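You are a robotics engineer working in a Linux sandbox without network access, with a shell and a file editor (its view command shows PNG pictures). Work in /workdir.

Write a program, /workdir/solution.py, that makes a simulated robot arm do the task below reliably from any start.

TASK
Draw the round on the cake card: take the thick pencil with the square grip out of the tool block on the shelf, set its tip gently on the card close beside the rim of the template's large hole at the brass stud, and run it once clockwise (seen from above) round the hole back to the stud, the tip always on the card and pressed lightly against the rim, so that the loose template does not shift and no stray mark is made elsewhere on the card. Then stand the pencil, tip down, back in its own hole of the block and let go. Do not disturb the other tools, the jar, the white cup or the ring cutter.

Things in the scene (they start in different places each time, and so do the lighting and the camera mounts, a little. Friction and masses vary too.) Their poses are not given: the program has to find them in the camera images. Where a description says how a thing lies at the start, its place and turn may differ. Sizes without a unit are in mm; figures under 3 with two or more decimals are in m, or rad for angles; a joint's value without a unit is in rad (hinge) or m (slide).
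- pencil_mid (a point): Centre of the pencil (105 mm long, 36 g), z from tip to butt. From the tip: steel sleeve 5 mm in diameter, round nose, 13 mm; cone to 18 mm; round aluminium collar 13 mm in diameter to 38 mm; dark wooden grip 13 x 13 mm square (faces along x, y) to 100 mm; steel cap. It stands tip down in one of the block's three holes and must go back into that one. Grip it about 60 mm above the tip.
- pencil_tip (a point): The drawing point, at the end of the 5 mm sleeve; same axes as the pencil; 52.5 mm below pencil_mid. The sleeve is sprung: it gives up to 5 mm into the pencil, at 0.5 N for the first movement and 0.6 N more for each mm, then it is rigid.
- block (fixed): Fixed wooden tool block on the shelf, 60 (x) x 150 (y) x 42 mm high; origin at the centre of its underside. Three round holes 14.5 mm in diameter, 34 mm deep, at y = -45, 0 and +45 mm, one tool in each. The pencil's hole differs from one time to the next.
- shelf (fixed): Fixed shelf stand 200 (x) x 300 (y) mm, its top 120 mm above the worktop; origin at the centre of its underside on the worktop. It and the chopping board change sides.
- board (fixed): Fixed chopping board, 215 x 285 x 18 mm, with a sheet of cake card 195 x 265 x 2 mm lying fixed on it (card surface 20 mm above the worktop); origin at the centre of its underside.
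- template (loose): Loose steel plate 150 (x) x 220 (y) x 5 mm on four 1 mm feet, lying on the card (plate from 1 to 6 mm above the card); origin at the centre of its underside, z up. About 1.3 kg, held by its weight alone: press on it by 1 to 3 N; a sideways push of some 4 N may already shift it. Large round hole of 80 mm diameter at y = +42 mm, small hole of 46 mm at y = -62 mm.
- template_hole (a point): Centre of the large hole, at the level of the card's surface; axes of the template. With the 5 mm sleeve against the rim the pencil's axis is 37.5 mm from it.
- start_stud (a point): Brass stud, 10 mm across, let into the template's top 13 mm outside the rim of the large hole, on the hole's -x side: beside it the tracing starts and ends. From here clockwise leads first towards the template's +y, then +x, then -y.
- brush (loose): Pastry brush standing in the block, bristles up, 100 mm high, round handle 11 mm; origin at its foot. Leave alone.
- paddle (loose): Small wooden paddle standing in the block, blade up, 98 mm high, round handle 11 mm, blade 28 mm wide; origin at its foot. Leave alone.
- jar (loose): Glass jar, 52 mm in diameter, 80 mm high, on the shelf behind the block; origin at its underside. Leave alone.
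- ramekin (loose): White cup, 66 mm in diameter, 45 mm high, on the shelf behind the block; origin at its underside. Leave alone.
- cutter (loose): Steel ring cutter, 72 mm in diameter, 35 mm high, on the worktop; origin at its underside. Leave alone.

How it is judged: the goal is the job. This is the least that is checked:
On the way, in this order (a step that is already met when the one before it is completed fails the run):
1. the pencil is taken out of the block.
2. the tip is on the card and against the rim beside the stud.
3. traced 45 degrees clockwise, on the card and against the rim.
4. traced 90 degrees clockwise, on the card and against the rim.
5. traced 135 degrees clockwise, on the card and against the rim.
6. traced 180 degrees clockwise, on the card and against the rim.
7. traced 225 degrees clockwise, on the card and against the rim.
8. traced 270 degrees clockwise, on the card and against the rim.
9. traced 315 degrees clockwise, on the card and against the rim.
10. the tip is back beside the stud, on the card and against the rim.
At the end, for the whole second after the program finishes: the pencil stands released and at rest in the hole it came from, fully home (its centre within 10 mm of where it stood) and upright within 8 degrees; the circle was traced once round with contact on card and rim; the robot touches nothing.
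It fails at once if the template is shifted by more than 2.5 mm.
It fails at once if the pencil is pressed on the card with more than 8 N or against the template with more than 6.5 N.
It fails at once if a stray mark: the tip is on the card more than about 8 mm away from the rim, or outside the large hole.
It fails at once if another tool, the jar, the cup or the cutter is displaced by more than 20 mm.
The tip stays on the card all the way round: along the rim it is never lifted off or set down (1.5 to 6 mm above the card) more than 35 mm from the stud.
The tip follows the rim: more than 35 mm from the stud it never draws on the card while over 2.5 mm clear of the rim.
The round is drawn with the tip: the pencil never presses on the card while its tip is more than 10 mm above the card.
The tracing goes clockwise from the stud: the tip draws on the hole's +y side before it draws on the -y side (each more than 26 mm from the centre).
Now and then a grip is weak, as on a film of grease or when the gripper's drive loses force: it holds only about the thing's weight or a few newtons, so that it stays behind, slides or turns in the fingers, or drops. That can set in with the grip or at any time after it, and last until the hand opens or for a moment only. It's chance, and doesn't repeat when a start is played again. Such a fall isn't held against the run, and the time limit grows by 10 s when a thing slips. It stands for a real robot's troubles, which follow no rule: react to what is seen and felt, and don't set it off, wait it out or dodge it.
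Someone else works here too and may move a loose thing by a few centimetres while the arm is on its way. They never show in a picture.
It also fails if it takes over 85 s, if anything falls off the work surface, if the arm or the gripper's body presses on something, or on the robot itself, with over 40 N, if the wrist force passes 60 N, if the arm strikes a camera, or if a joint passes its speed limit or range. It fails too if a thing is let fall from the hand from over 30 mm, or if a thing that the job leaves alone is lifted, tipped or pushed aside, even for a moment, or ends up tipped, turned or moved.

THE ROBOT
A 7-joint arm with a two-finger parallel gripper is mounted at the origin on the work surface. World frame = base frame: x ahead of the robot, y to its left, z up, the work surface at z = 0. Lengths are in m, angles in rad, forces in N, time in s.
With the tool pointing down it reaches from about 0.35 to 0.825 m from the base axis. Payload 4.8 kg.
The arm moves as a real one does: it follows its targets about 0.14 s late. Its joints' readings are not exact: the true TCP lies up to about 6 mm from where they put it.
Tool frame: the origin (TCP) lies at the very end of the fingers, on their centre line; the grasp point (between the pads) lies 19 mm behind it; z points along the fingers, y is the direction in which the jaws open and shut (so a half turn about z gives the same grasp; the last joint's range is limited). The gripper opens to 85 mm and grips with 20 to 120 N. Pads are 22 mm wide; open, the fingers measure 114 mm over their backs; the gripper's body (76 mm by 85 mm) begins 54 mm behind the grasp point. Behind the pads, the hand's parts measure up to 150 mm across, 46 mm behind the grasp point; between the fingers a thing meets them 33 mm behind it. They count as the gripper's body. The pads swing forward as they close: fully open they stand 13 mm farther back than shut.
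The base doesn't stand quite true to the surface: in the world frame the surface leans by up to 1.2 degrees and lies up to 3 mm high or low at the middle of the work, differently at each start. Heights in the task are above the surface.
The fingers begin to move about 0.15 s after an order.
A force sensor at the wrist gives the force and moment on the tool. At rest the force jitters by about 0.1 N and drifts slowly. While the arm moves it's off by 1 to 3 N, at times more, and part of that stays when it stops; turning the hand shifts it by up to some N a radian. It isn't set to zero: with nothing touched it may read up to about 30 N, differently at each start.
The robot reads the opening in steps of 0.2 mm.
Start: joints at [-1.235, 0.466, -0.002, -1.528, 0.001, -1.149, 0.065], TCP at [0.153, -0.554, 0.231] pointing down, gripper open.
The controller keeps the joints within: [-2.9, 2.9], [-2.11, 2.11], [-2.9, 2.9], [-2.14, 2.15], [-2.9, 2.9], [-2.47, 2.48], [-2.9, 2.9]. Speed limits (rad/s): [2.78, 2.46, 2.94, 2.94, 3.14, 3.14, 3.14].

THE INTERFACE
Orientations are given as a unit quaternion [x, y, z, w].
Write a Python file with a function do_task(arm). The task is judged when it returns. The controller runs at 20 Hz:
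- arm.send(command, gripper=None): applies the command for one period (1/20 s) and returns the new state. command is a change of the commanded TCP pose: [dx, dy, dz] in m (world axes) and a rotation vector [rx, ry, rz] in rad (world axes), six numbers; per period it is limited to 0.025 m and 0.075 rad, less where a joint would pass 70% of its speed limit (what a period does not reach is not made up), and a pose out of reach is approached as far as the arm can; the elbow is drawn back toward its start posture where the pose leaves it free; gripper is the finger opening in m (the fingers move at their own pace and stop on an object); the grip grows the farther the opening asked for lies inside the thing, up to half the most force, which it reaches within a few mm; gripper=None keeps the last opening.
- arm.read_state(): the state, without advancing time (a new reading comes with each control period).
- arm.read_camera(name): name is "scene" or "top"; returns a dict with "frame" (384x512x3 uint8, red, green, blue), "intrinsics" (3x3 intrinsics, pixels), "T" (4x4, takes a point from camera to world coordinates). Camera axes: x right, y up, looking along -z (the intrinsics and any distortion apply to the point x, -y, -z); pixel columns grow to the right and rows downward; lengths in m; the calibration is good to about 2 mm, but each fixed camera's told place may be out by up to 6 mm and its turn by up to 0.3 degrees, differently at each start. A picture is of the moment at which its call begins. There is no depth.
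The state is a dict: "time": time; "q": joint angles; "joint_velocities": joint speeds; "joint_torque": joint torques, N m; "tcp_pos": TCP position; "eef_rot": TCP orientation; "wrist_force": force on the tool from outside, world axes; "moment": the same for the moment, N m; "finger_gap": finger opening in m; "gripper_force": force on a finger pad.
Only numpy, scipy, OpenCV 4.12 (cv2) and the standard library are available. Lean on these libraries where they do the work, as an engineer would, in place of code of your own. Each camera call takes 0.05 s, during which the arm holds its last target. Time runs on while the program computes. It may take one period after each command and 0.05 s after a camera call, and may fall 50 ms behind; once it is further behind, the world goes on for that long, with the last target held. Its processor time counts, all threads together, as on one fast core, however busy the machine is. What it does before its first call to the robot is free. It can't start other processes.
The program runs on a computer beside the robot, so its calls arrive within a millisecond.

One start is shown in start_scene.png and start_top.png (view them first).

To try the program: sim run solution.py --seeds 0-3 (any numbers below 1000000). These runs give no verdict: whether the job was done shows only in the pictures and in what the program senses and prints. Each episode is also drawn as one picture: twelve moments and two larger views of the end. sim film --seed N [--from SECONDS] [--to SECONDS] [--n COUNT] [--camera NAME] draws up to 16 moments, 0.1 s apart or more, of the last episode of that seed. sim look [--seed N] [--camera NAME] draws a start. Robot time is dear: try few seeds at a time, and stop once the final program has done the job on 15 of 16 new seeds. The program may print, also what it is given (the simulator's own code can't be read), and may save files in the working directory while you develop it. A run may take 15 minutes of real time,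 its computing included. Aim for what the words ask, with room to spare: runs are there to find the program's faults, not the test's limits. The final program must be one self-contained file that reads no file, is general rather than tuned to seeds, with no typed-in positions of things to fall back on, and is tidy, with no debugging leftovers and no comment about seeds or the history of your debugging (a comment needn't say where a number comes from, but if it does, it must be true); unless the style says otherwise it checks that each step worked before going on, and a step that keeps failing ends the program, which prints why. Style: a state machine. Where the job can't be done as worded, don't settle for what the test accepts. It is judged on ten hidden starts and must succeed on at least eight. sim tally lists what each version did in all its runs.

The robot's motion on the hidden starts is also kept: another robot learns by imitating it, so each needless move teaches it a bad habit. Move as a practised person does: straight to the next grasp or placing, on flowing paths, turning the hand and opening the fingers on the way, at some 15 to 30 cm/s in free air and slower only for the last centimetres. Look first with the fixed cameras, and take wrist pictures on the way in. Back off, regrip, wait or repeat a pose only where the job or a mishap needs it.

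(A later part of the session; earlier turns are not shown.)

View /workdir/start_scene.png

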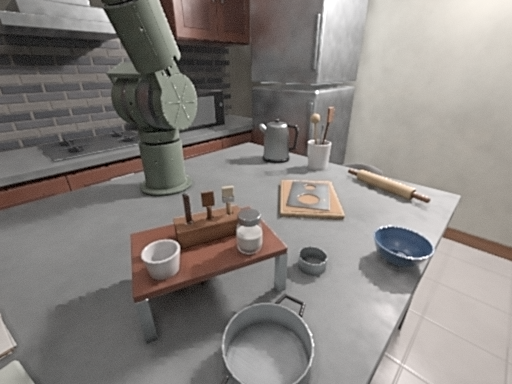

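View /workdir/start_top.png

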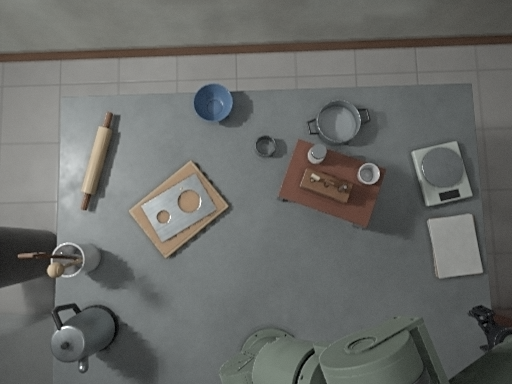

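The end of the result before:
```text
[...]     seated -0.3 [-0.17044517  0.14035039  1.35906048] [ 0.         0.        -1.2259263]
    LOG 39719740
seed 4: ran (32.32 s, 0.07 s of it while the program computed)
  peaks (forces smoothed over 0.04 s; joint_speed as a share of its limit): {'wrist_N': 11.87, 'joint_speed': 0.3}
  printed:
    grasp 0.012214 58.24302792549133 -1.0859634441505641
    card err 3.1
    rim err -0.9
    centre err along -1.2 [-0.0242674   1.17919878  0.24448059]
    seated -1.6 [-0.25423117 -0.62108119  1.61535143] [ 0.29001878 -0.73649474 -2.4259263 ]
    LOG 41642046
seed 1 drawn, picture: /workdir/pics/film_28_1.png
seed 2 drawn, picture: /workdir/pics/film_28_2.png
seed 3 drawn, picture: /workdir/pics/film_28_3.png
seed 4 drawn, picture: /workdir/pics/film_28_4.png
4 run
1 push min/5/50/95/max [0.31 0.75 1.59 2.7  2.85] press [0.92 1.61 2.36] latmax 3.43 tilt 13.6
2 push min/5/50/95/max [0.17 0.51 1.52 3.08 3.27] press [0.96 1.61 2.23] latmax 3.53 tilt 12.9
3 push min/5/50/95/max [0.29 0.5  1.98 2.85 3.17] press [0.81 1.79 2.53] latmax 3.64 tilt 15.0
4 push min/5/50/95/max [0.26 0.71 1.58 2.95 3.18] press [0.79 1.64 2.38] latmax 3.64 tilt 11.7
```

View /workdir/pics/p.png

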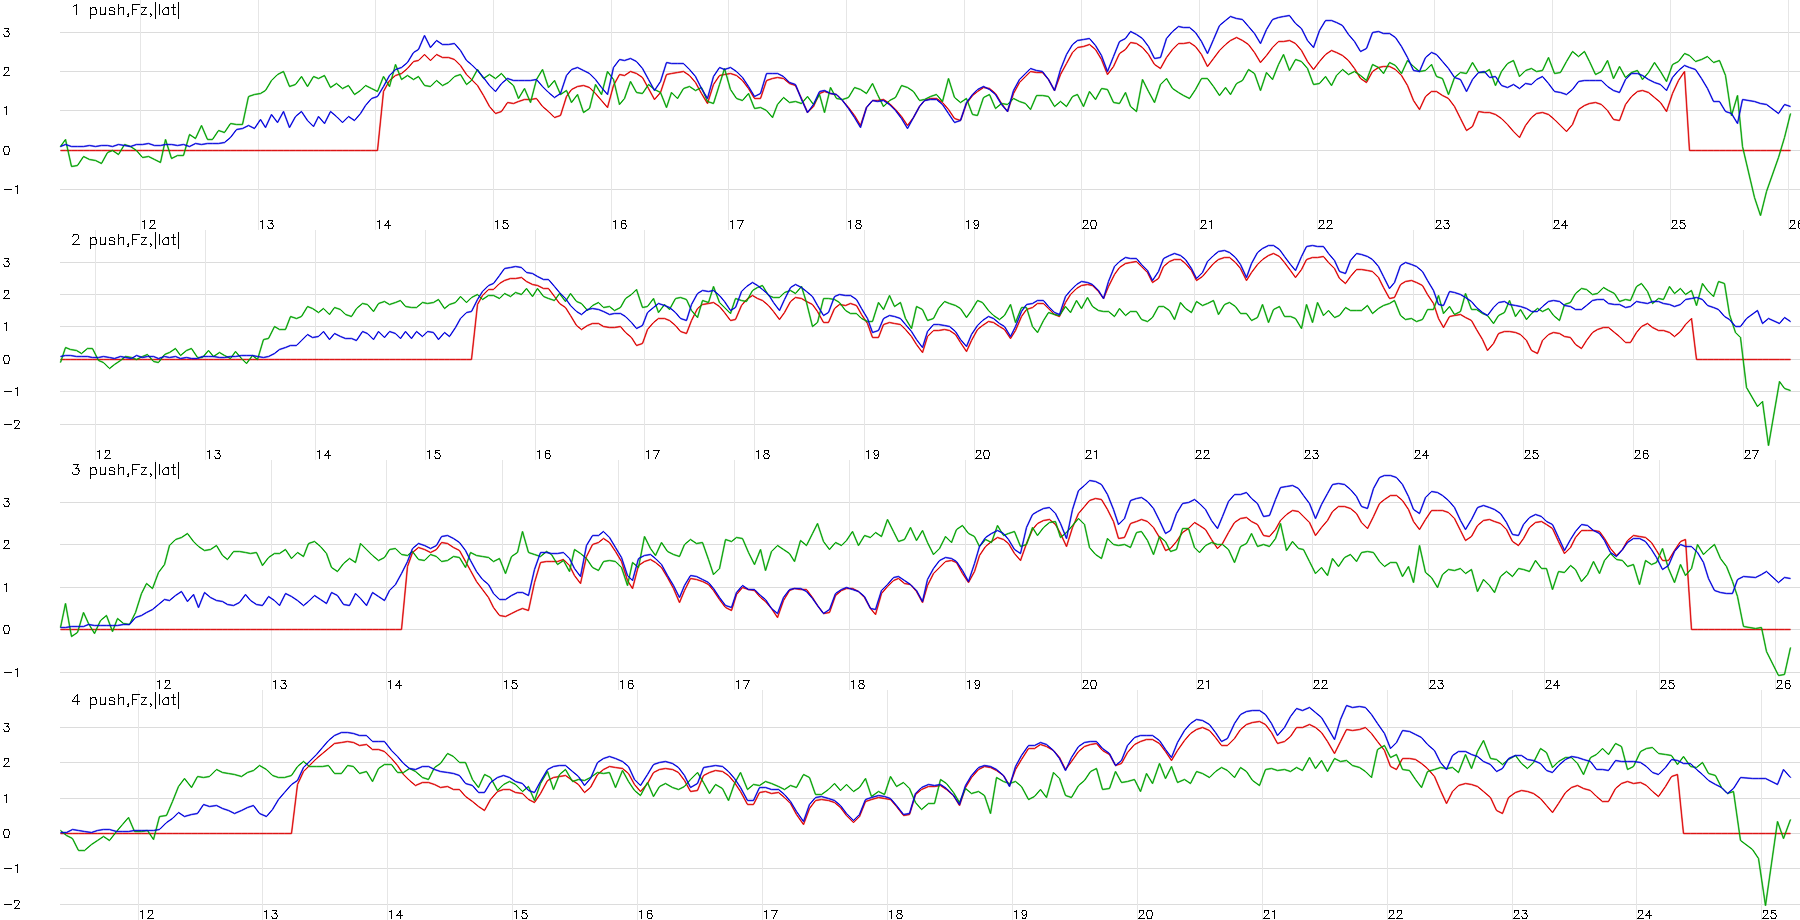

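```bash
cd /workdir; cat > an4.py <<'E'
exec(open('lib.py').read())
for n in sys.argv[1].split(','):
    L=load(n); S=L['steps']; g=lambda k:np.array([l[k] for l in S]); tag=g('tag'); R=Rotation.from_quat(g('eef_rot')); ax=R.apply([0,0,1]); M=g('moment'); F=g('wrist_force');t=g('time');p=g('tcp_pos')
    acc=np.gradient(np.gradient(p,t,axis=0),t,axis=0)
    ig=np.where(tag=='grasp')[0][0]; i0=np.where(tag=='touch_down')[0][0]; i1=np.where(tag=='find_rim')[0][0]; i2=np.where(tag=='trace')[0]
    th=np.arctan2(p[i0,1],p[i0,0]); w=np.degrees(turned((R*R[ig].inv()).as_rotvec(),-th))
    print(n,'lean',w[i0],w[i1],w[i2[0]],w[i2[len(i2)//2]],w[i2[-1]])
    m=((tag=='carry')&(t>t[tag=='carry'][0]+1))|((tag=='carry_back')&(t>t[tag=='carry_back'][0]+.2)); m[i0:i0+12]=True
    X=np.c_[np.ones(len(t)),np.cross(ax,[0,0,-1])[:,:2],np.radians(w[:,2]),acc[:,:2]]
    for nm,Y in (('Mx',M[:,0]),('My',M[:,1]),('Fz',F[:,2])):
        c=np.linalg.lstsq(X[m],Y[m],rcond=None)[0]; print('   ',nm,c[1:],np.std(X[m]@c-Y[m]).round(3))
    Fm=np.linalg.norm(F-g('zero')[:,:3],axis=1); print('   peaks',{k:Fm[(tag==k)&(g('zero')[:,0]!=0)].max().round(1) for k in('grasp','carry','insert','release','withdraw')}, 'qd min',(g('joint_velocities')[i0+10:i2[-1],:6]*np.sign(CREEP)).min(0)*1e3)
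E
python3 an4.py 1,2,3,4
cat > batch.py <<'E'
exec(open('lib.py').read())
# all sightings of each run, with shared nuisance terms
def gather(n):
    L=load(n); P=L['pics']; E={name:View(shot,name) for name,shot,s,tag in P[:2]}; sv=Survey(); rows=[]
    for name,shot,s,tag in P[2:]:
        v=View(shot,name); R=hand_frame(s); parts=[x@R.T+s['tcp_pos'] for x in hand_shape(s['finger_gap'])]
        sh,sc=match_shape(v,E[name],parts,9)
        if sc<.23: continue
        pl,A=sv.as_seen(v,sv.on_hand(s,HAND_MIDDLE)); D=v.pixel_jacobian(pl); vel=arm_jacobian(s['q'],pl)[:3]@s['joint_velocities']
        u=(v.project(pl)-v.centre); G=np.zeros((2,8)); k=name=='scene'
        G[:,0]=D@vel*1e-3; G[:,1]=D@R[:,2]*1e-3; G[:,2+k]=u*.01; G[:,4+k]=u*((u/v.focal)**2).sum()*.01; G[0,6]=G[1,7]=1
        rows.append((name,s['time'],sc,sh,D@A,G))
    return rows,sv
runs=[gather(n) for n in sys.argv[1].split(',')]
def solve(use):
    N=len(runs[0][1].errors); K=len(runs); A=[];b=[]
    for k,(rows,sv) in enumerate(runs):
        for name,t,sc,sh,H,G in rows:
            a=np.zeros((2,8+N*K)); a[:,:8]=G*use; a[:,8+N*k:8+N*k+N]=H*np.sqrt(np.diag(sv.cov)); A.append(a); b.append(sh)
    A=np.vstack(A)/.5;b=np.concatenate(b)/.5; w=np.ones(len(b)); Pr=np.diag(np.r_[[1e-4]*8,np.ones(N*K)])
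    for _ in range(10):
        Hs=A.T@(A*w[:,None])+Pr; x=np.linalg.solve(Hs,A.T@(w*b)); r=b-A@x; w=1/(1+(r/1.5)**2)
    print(use,'G',x[:8],'+-',np.sqrt(np.diag(np.linalg.inv(Hs)))[:8]*use,'rms',(r*.5).reshape(-1,2).std(0),'med',np.median(abs(r*.5)).round(3),'prior',(x[8:]**2).sum().round(1)/K)
    return x,r.reshape(-1,2)*.5
for use in ([0]*8,[1,1,0,0,0,0,0,0],[1,1,1,1,0,0,1,1],[1,1,1,1,1,1,1,1]): x,r=solve(np.array(use))
al=[row for rows,sv in runs for row in rows]; sc=np.array([a[2] for a in al]); cam=np.array([a[0] for a in al])
for c in('top','scene'):
    for lo,hi in((.23,.27),(.27,.32),(.32,.4),(.4,1)):
        m=(cam==c)&(sc>lo)&(sc<hi); print(c,lo,m.sum(),np.sqrt((r[m]**2).mean(0)) if m.any() else '')
E
python3 batch.py 0,1,2,3,4
```

```text
1 lean [-6.64 -6.87 -0.28] [-3.32 -5.23 10.73] [-1.86 -4.29 15.36] [ 2.74 -4.31 21.89] [11.48  7.01 22.17]
    Mx [ 1.12 -0.23 -0.11 -0.04 -0.1 ] 0.028
    My [-0.2   0.82  0.08  0.15 -0.02] 0.016
    Fz [-25.91   2.88  -4.14  -0.44   0.47] 0.609
   peaks {'grasp': np.float64(16.0), 'carry': np.float64(3.2), 'insert': np.float64(2.0), 'release': np.float64(2.9), 'withdraw': np.float64(1.4)} qd min [ 2.01  4.57 -0.79  7.65  1.29 -1.39]
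2 lean [-6.54 -7.06  0.02] [-5.73 -5.09  0.86] [-5.43 -3.26  0.89] [-1.68 -1.86 -3.71] [  0.88  12.57 -18.62]
    Mx [ 0.78 -0.31  0.38  0.01 -0.1 ] 0.022
    My [-0.09  0.73 -0.08  0.15 -0.03] 0.016
    Fz [-28.32  40.52 -13.95  -0.67  -0.07] 0.698
   peaks {'grasp': np.float64(11.5), 'carry': np.float64(2.6), 'insert': np.float64(1.9), 'release': np.float64(2.0), 'withdraw': np.float64(1.5)} qd min [  3.26   3.84  -0.42   5.24   0.88 -20.45]
3 lean [-6.82 -7.06 -0.52] [-4.54 -5.47  6.45] [-1.42 -3.12 15.63] [ 2.28 -1.75 23.86] [12.47  7.97 24.19]
    Mx [ 1.06 -0.12 -0.12 -0.02 -0.11] 0.029
    My [-0.05  0.77 -0.01  0.12  0.01] 0.015
    Fz [-19.29   3.35   0.55  -0.79   0.22] 0.747
   peaks {'grasp': np.float64(9.5), 'carry': np.float64(2.6), 'insert': np.float64(1.6), 'release': np.float64(2.2), 'withdraw': np.float64(1.9)} qd min [  1.55   4.67 -11.15   3.74   1.56  -1.68]
4 lean [-6.45 -7.08  0.02] [-6.15 -5.97  0.01] [-6.04 -4.92 -0.11] [-1.76 -2.68 -4.1 ] [ -0.09  11.41 -19.36]
    Mx [ 1.14 -0.25  0.02  0.02 -0.11] 0.024
    My [ 0.02  1.37 -0.14  0.12 -0.01] 0.015
    Fz [-23.84  50.71 -17.34   0.63   0.04] 0.695
   peaks {'grasp': np.float64(12.3), 'carry': np.float64(7.0), 'insert': np.float64(3.1), 'release': np.float64(2.3), 'withdraw': np.float64(1.9)} qd min [ 2.82  3.92  0.97  5.79  1.07 -1.65]
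[0 0 0 0 0 0 0 0] G [0. 0. 0. 0. 0. 0. 0. 0.] +- [0. 0. 0. 0. 0. 0. 0. 0.] rms [0.23 0.44] med 0.171 prior 9.379999999999999
[1 1 0 0 0 0 0 0] G [-0.26 -3.88  0.    0.    0.    0.    0.    0.  ] +- [0.57 1.27 0.   0.   0.   0.   0.   0.  ] rms [0.24 0.44] med 0.181 prior 6.9799999999999995
[1 1 1 1 0 0 1 1] G [-0.4  -2.45  0.52  0.3   0.    0.    0.08 -0.34] +- [0.58 1.46 0.28 0.3  0.   0.   0.45 0.44] rms [0.24 0.44] med 0.182 prior 6.3
[1 1 1 1 1 1 1 1] G [-0.4  -2.53  0.71  0.27 -1.03  0.05  0.07 -0.36] +- [0.58 1.47 0.37 0.31 1.35 0.31 0.45 0.45] rms [0.23 0.44] med 0.178 prior 6.26
top 0.23 10 [0.22 0.25]
top 0.27 16 [0.22 0.49]
top 0.32 13 [0.11 0.12]
top 0.4 3 [0.07 0.07]
scene 0.23 20 [0.28 0.46]
scene 0.27 46 [0.31 0.59]
scene 0.32 60 [0.18 0.38]
scene 0.4 11 [0.18 0.23]
```

```bash
cd /workdir; sed -i 's/    return body + finger + \[part \* \[1, -1, 1\] for part in finger\]/    return [part - [0, 0, 0.0035] for part in body + finger + [part * [1, -1, 1] for part in finger]]/' p_hand.py
cat > t5.py <<'E'
exec(open('lib.py').read())
ims=[]
for n in sys.argv[1].split(','):
  P=load(n)['pics']; E={name:View(shot,name) for name,shot,s,tag in P[:2]}
  Q=[p for p in P[2:] if p[3]=='carry' and p[0]=='scene']; Q=[Q[i] for i in np.linspace(0,len(Q)-1,7).round().astype(int)]+[[p for p in P if p[3]=='carry_back'][0]]
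  for name,shot,s,tag in Q:
    v=View(shot,name); R=hand_frame(s); parts=[x@R.T+s['tcp_pos'] for x in hand_shape(s['finger_gap'])]
    sh,sc=match_shape(v,E[name],parts,9)
    if sh is None: sh=np.zeros(2)
    d=np.linalg.norm(s['tcp_pos']-v.pos)/v.focal[0]
    a=crop(shot,v,s,[],sh,k=d*2200,W=120,H=300,z=-.025,gam=1)
    df=dict(frame=(np.abs(v.frame-E[name].frame)*3).clip(0,255))
    ims+=[a,crop(df,v,s,[],sh,k=d*2200,W=120,H=300,z=-.025,gam=1)]
sheet(ims,16)
E
python3 t5.py 0,1,2,3,4
```

View /workdir/pics/e.png

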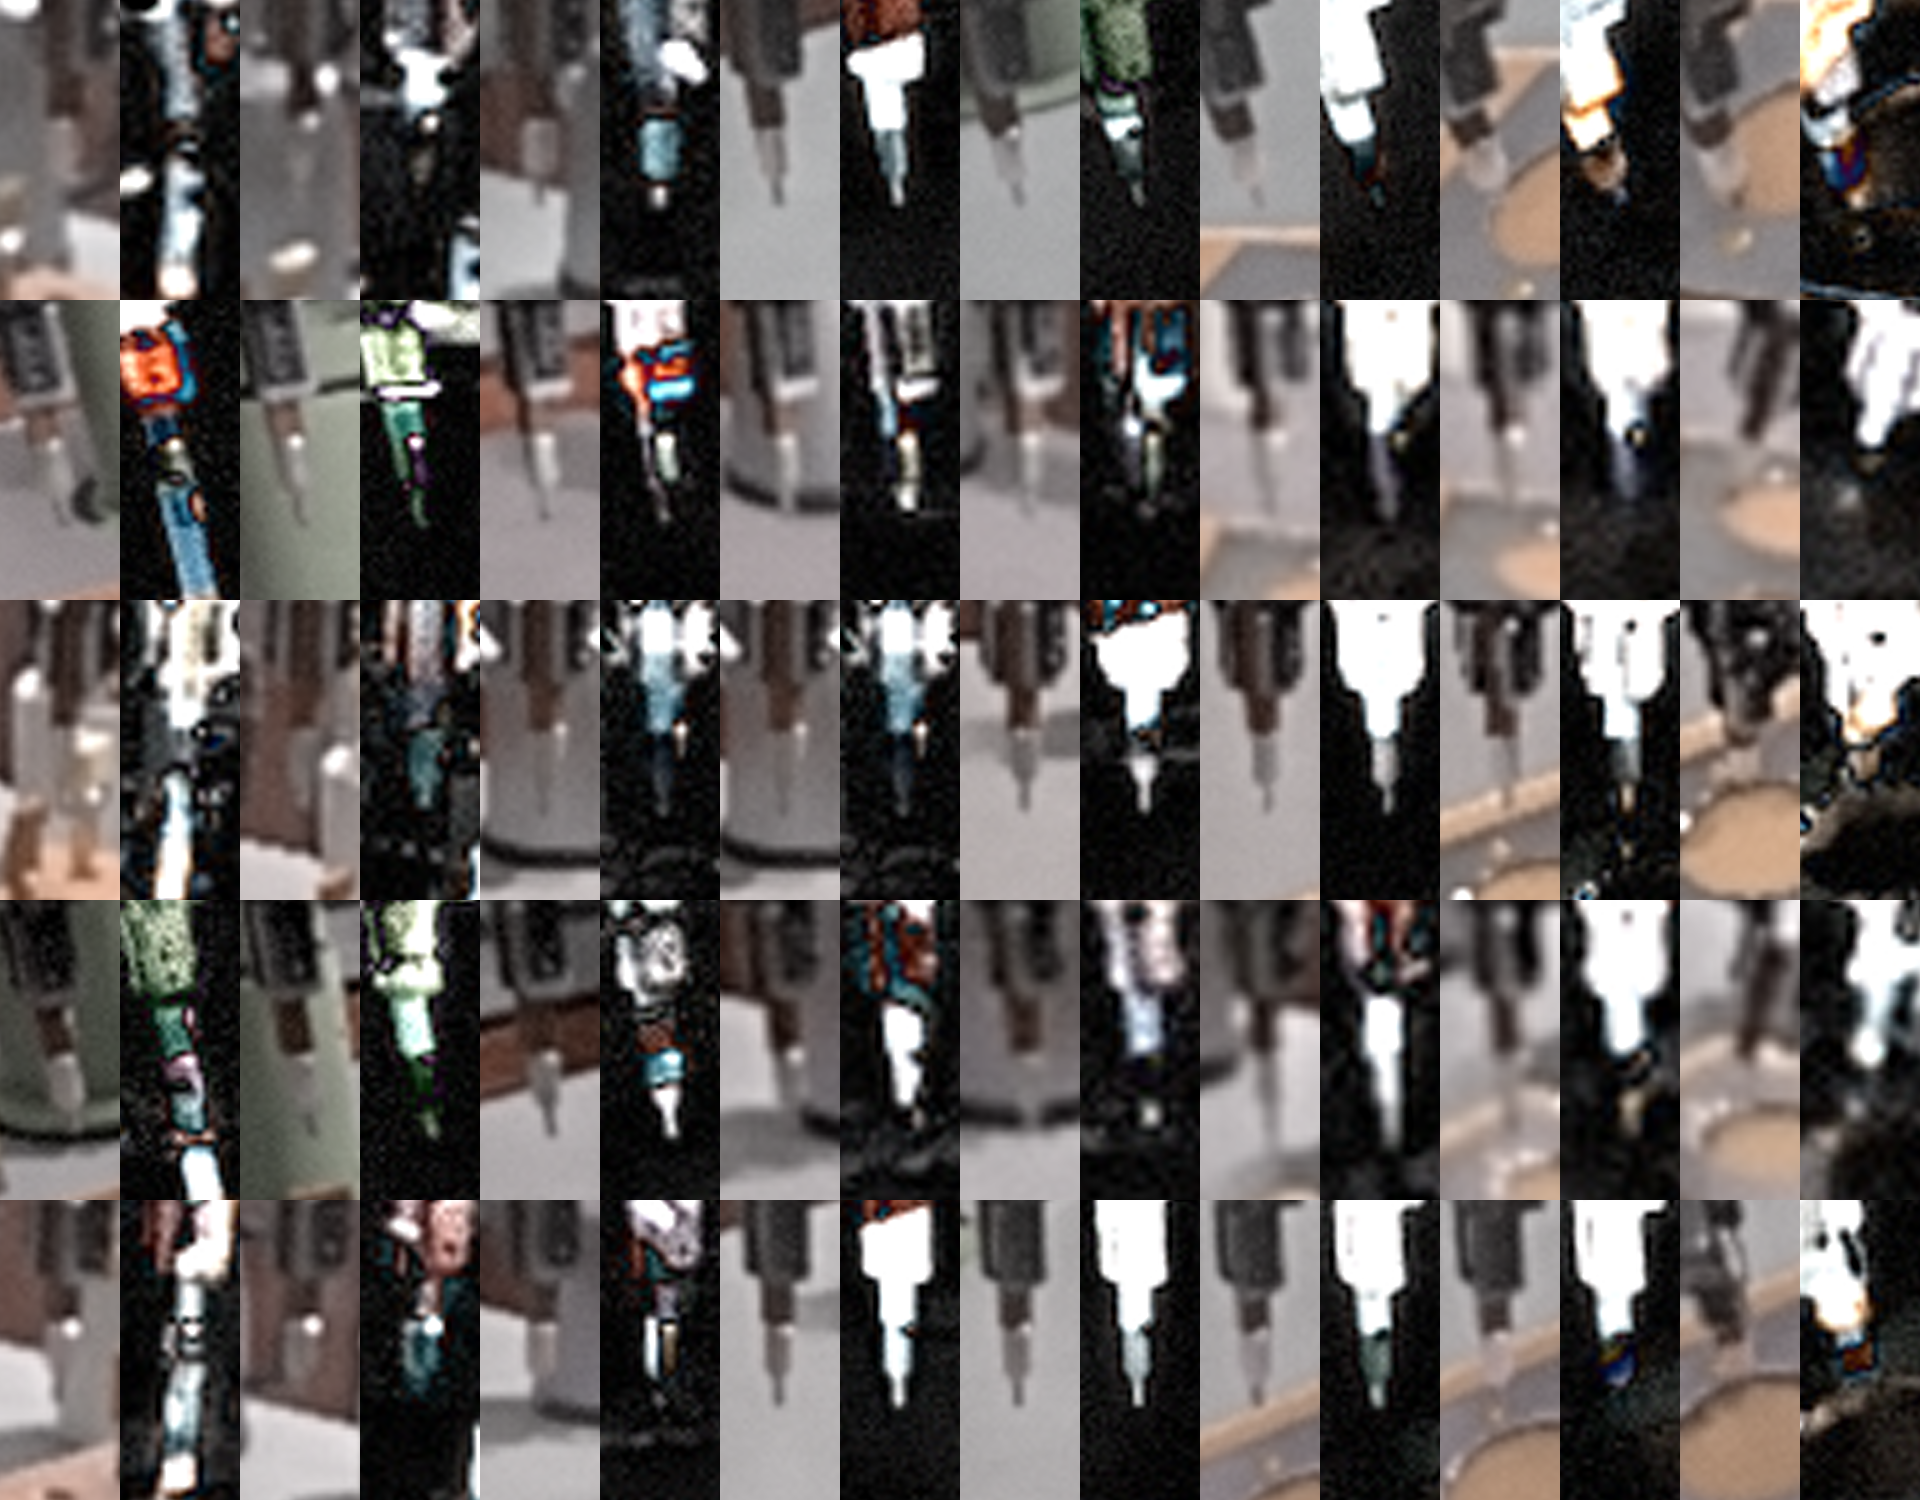

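```bash
cd /workdir; python3 - <<'E'
s=open('p_hand.py').read()
a=s.index('MP = dict')
s=s[:a]+'''
def edge_field(image):
    """The image's gradient, with weak and strong edges made to count much alike."""
    slope = gradient(image)
    return slope / (np.linalg.norm(slope, axis=2, keepdims=True) + np.float32(0.15))


def match_shape(view, parts, reach, empty=None, hidden=()):
    """Pixel shift at which the outline of a dark shape fits best, and a score up to 1.

    empty is the same view without the shape; no outline is expected within the hidden parts.
    """
    pixels = view.project(np.vstack(parts))
    corner = np.maximum(np.floor(pixels.min(0)) - 3, reach).astype(int)
    end = np.minimum(np.ceil(pixels.max(0)) + 4, np.array(view.red.shape[::-1]) - reach).astype(int)
    if (end - corner).min() < 8:
        return None, 0.0
    model = gradient(cv2.GaussianBlur(silhouette(view, parts, corner, end - corner), None, 0.6))
    model *= 1 - silhouette(view, hidden, corner, end - corner)[..., None]
    window = np.s_[corner[1] - reach:end[1] + reach, corner[0] - reach:end[0] + reach]
    edges = edge_field(-np.log(view.red[window] + 25))
    if empty is not None:
        change = np.linalg.norm(view.frame[window] - empty.frame[window], axis=2)
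        edges = (edges + edge_field(change / np.maximum(cv2.dilate(change, np.ones((5, 5))), 43))) / 2
    score = cv2.matchTemplate(edges, model, cv2.TM_CCORR) / max(np.linalg.norm(model, axis=2).sum(), 1)
    _, best, _, (j, i) = cv2.minMaxLoc(score)
    if min(i, j) == 0 or max(i, j) == 2 * reach:
        return None, 0.0
    before, after = score[[i, i - 1], [j - 1, j]], score[[i, i + 1], [j + 1, j]]
    return np.array([j, i]) - reach + (after - before) / (2 * (2 * best - before - after) + 1e-9), best


def match_shaft_end(view, place, frame, reach):
    """Find the lower end of the pencil's dark grip near a place; frame's z points to the tip."""
    half = PENCIL_WIDTH / 2
    shaft = slab(half, (-half, 0), (half, 0), (-half, -0.03), (half, -0.03))
    above = slab(0.02, (-0.02, -0.026), (0.02, -0.026), (-0.02, -0.06), (0.02, -0.06))
    return match_shape(view, [shaft @ frame.T + place], reach, hidden=[above @ frame.T + place])
'''
s=s.replace('''    above = slab(0.02, (-0.02, -0.026), (0.02, -0.026), (-0.02, -0.06), (0.02, -0.06))
    return match_shape(view, [shaft @ frame.T + place], reach, hidden=[above @ frame.T + place])''','''    across = np.cross(place - view.pos, frame[:, 2])
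    across *= 0.03 / np.linalg.norm(across)
    fingers = np.array([place + side * across - up * frame[:, 2] for side in (-1, 1) for up in (0.011, 0.08)])
    return match_shape(view, [shaft @ frame.T + place], reach, hidden=[fingers])''')
open('p_hand.py','w').write(s)
E
cat > t6.py <<'E'
exec(open('lib.py').read())
for n in sys.argv[1].split(','):
  P=load(n)['pics']; E={name:View(shot,name) for name,shot,s,tag in P[:2]}; print('run',n)
  for name,shot,s,tag in [p for p in P[2:] if p[3].startswith('carry') and p[0]=='scene']:
    v=View(shot,name); R=hand_frame(s); parts=[x@R.T+s['tcp_pos'] for x in hand_shape(s['finger_gap'])]
    sh,sc=match_shape(v,parts,9,E[name])
    if sh is None: continue
    d=np.linalg.pinv(v.pixel_jacobian(s['tcp_pos']-R[:,2]*.08))@sh
    pl=s['tcp_pos']+R[:,2]*.02+d; D=v.pixel_jacobian(pl)
    a,q=match_shaft_end(v,pl,R,int(.02*np.linalg.norm(D[1])))
    print('  %5.1f hand %.2f  pen %.2f'%(s['time'],sc,q), None if a is None else np.linalg.solve(D@R[:,[0,2]],a)*1e3)
E
python3 t6.py 0,1,2,3,4 | pr -3 -t -w 180; python3 show.py 1 3.0 6.5
```

View /workdir/pics/p.png

```text
run 0							       26.4 hand 0.31  pen 0.50 [ 2.23 -7.84]			   10.2 hand 0.27  pen 0.39 [ 2.86 -6.79]
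    7.9 hand 0.34  pen 0.41 [ 0.16 -6.52]		       26.6 hand 0.31  pen 0.38 [ 2.74 -8.43]			   25.7 hand 0.31  pen 0.46 [ 7.1  -8.56]
    8.3 hand 0.38  pen 0.38 [ 0.8  -5.02]		       26.8 hand 0.29  pen 0.41 [24.36	6.57]			   25.9 hand 0.31  pen 0.44 [-0.77 -0.95]
    8.7 hand 0.26  pen 0.00 None			       27.0 hand 0.25  pen 0.32 [ 2.51 -7.74]			   26.1 hand 0.28  pen 0.47 [-3.19 -3.83]
    9.1 hand 0.21  pen 0.31 [ 3.24 -2.27]		       27.2 hand 0.24  pen 0.00 None				   26.3 hand 0.28  pen 0.49 [-2.2  -0.32]
    9.5 hand 0.31  pen 0.50 [ 1.98 -3.39]		       27.4 hand 0.23  pen 0.29 [ 2.44 -7.26]			   26.5 hand 0.29  pen 0.49 [ 1.65 -1.69]
    9.9 hand 0.28  pen 0.47 [ 2.36 -3.91]		       27.6 hand 0.30  pen 0.28 [ 1.59 -6.53]			   26.7 hand 0.29  pen 0.43 [-0.12 -0.65]
   10.3 hand 0.30  pen 0.50 [ 2.24 -0.33]		       27.8 hand 0.33  pen 0.26 [ 2.02 -6.5 ]			   26.9 hand 0.28  pen 0.42 [0.05 1.69]
   10.7 hand 0.33  pen 0.54 [ -4.54 -16.05]		       28.0 hand 0.35  pen 0.29 [ 7.28 -5.72]			   27.1 hand 0.26  pen 0.44 [1.9  2.15]
   25.6 hand 0.34  pen 0.50 [ -4.95 -17.83]		       28.2 hand 0.31  pen 0.35 [ 1.75 -4.39]			   27.3 hand 0.23  pen 0.51 [0.07 1.38]
   25.8 hand 0.32  pen 0.49 [ -5.18 -15.14]		       28.4 hand 0.27  pen 0.22 [  2.07 -12.95]			   27.5 hand 0.21  pen 0.45 [ 0.73 -2.26]
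   26.0 hand 0.37  pen 0.00 None			       28.6 hand 0.32  pen 0.25 [ 1.05 -5.32]			   27.7 hand 0.29  pen 0.33 [-3.41  0.44]
   26.2 hand 0.33  pen 0.00 None			    run 2							   27.9 hand 0.21  pen 0.38 [2.27 2.33]
   26.4 hand 0.27  pen 0.50 [ 2.62 -1.45]		    	8.7 hand 0.36  pen 0.48 [-3.32 -7.84]			   28.1 hand 0.35  pen 0.47 [0.69 2.48]
   26.6 hand 0.28  pen 0.47 [ 2.69 -2.98]		    	9.1 hand 0.35  pen 0.31 [ -4.1	-17.01]			   28.3 hand 0.30  pen 0.37 [0.52 2.13]
   26.8 hand 0.30  pen 0.42 [ 1.59 -4.26]		    	9.5 hand 0.30  pen 0.25 [ 2.25 -6.37]			   28.5 hand 0.23  pen 0.28 [ 2.78 -1.31]
   27.0 hand 0.31  pen 0.48 [ 1.89 -2.62]		    	9.9 hand 0.25  pen 0.35 [-0.19 -7.13]			   28.7 hand 0.27  pen 0.00 None
   27.2 hand 0.28  pen 0.48 [ 2.3  -1.78]		       10.3 hand 0.36  pen 0.45 [-0.14 -6.85]			run 4
   27.4 hand 0.23  pen 0.38 [ 0.43 -1.71]		       10.7 hand 0.41  pen 0.44 [ 0.19 -6.38]			    8.2 hand 0.38  pen 0.42 [-0.37 -8.3 ]
   27.6 hand 0.27  pen 0.00 None			       27.0 hand 0.42  pen 0.44 [-10.01 -17.27]			    8.6 hand 0.36  pen 0.41 [ 0.34 -6.15]
   27.8 hand 0.26  pen 0.00 None			       27.2 hand 0.41  pen 0.49 [-10.48 -16.29]			    9.0 hand 0.24  pen 0.39 [ 2.48 -4.48]
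   28.0 hand 0.33  pen 0.44 [ 4.62 -3.63]		       27.4 hand 0.42  pen 0.00 None				    9.4 hand 0.31  pen 0.48 [-0.33 -4.03]
   28.2 hand 0.35  pen 0.38 [ 1.78 -3.36]		       27.6 hand 0.36  pen 0.52 [ 0.07 -4.47]			    9.8 hand 0.41  pen 0.49 [-0.34 -5.42]
   28.4 hand 0.33  pen 0.38 [ 0.72 -3.5 ]		       27.8 hand 0.31  pen 0.53 [-0.5  -6.06]			   10.2 hand 0.40  pen 0.49 [-0.01 -3.74]
   28.6 hand 0.34  pen 0.39 [ 1.16 -6.8 ]		       28.0 hand 0.24  pen 0.43 [ 0.06 -7.63]			   10.6 hand 0.43  pen 0.51 [-0.03 -3.04]
run 1							       28.2 hand 0.29  pen 0.41 [ 0.23 -7.35]			   24.8 hand 0.32  pen 0.55 [  2.25 -16.25]
    7.4 hand 0.29  pen 0.00 None			       28.4 hand 0.32  pen 0.36 [-2.91 -8.24]			   25.0 hand 0.30  pen 0.58 [  2.1  -15.68]
    7.8 hand 0.24  pen 0.00 None			       28.6 hand 0.33  pen 0.00 None				   25.2 hand 0.27  pen 0.55 [  1.49 -18.5 ]
    8.2 hand 0.31  pen 0.28 [-15.49  13.94]		       28.8 hand 0.36  pen 0.37 [-1.03 -6.88]			   25.4 hand 0.26  pen 0.51 [ -1.18 -19.23]
    8.6 hand 0.28  pen 0.27 [12.92  8.43]		       29.0 hand 0.36  pen 0.41 [ 0.38 -6.03]			   25.6 hand 0.33  pen 0.00 None
    9.0 hand 0.31  pen 0.33 [14.13 -7.8 ]		       29.2 hand 0.35  pen 0.50 [-3.96 -7.46]			   25.8 hand 0.34  pen 0.50 [-0.2  -2.41]
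    9.4 hand 0.29  pen 0.36 [ 16.11 -21.  ]		    run 3							   26.0 hand 0.23  pen 0.47 [-0.32 -2.63]
    9.8 hand 0.35  pen 0.43 [ 2.7  -8.19]		    	7.4 hand 0.28  pen 0.00 None				   26.2 hand 0.32  pen 0.48 [ 0.49 -5.01]
   10.2 hand 0.30  pen 0.41 [ 3.39 -9.17]		    	7.8 hand 0.29  pen 0.48 [0.37 2.48]			   26.4 hand 0.33  pen 0.40 [ 0.01 -5.02]
   10.6 hand 0.32  pen 0.44 [ 2.02 -9.92]		    	8.2 hand 0.21  pen 0.00 None				   26.6 hand 0.35  pen 0.31 [ 2.39 -4.7 ]
   25.6 hand 0.39  pen 0.49 [  7.5 -14.1]		    	8.6 hand 0.28  pen 0.39 [0.99 1.4 ]			   26.8 hand 0.40  pen 0.32 [-12.27   0.21]
   25.8 hand 0.37  pen 0.51 [ 3.56 -7.07]		    	9.0 hand 0.32  pen 0.45 [ 0.04 -1.63]			   27.0 hand 0.39  pen 0.00 None
   26.0 hand 0.39  pen 0.47 [-0.17 -7.05]		    	9.4 hand 0.30  pen 0.42 [-0.34 -0.34]			   27.2 hand 0.35  pen 0.39 [ 2.04 -9.42]
   26.2 hand 0.33  pen 0.46 [ 2.02 -8.13]		    	9.8 hand 0.28  pen 0.41 [-0.38 -2.88]
[(np.float64(3.02), 'reach'), (np.float64(3.27), 'grasp'), (np.float64(6.32), 'carry')]
```

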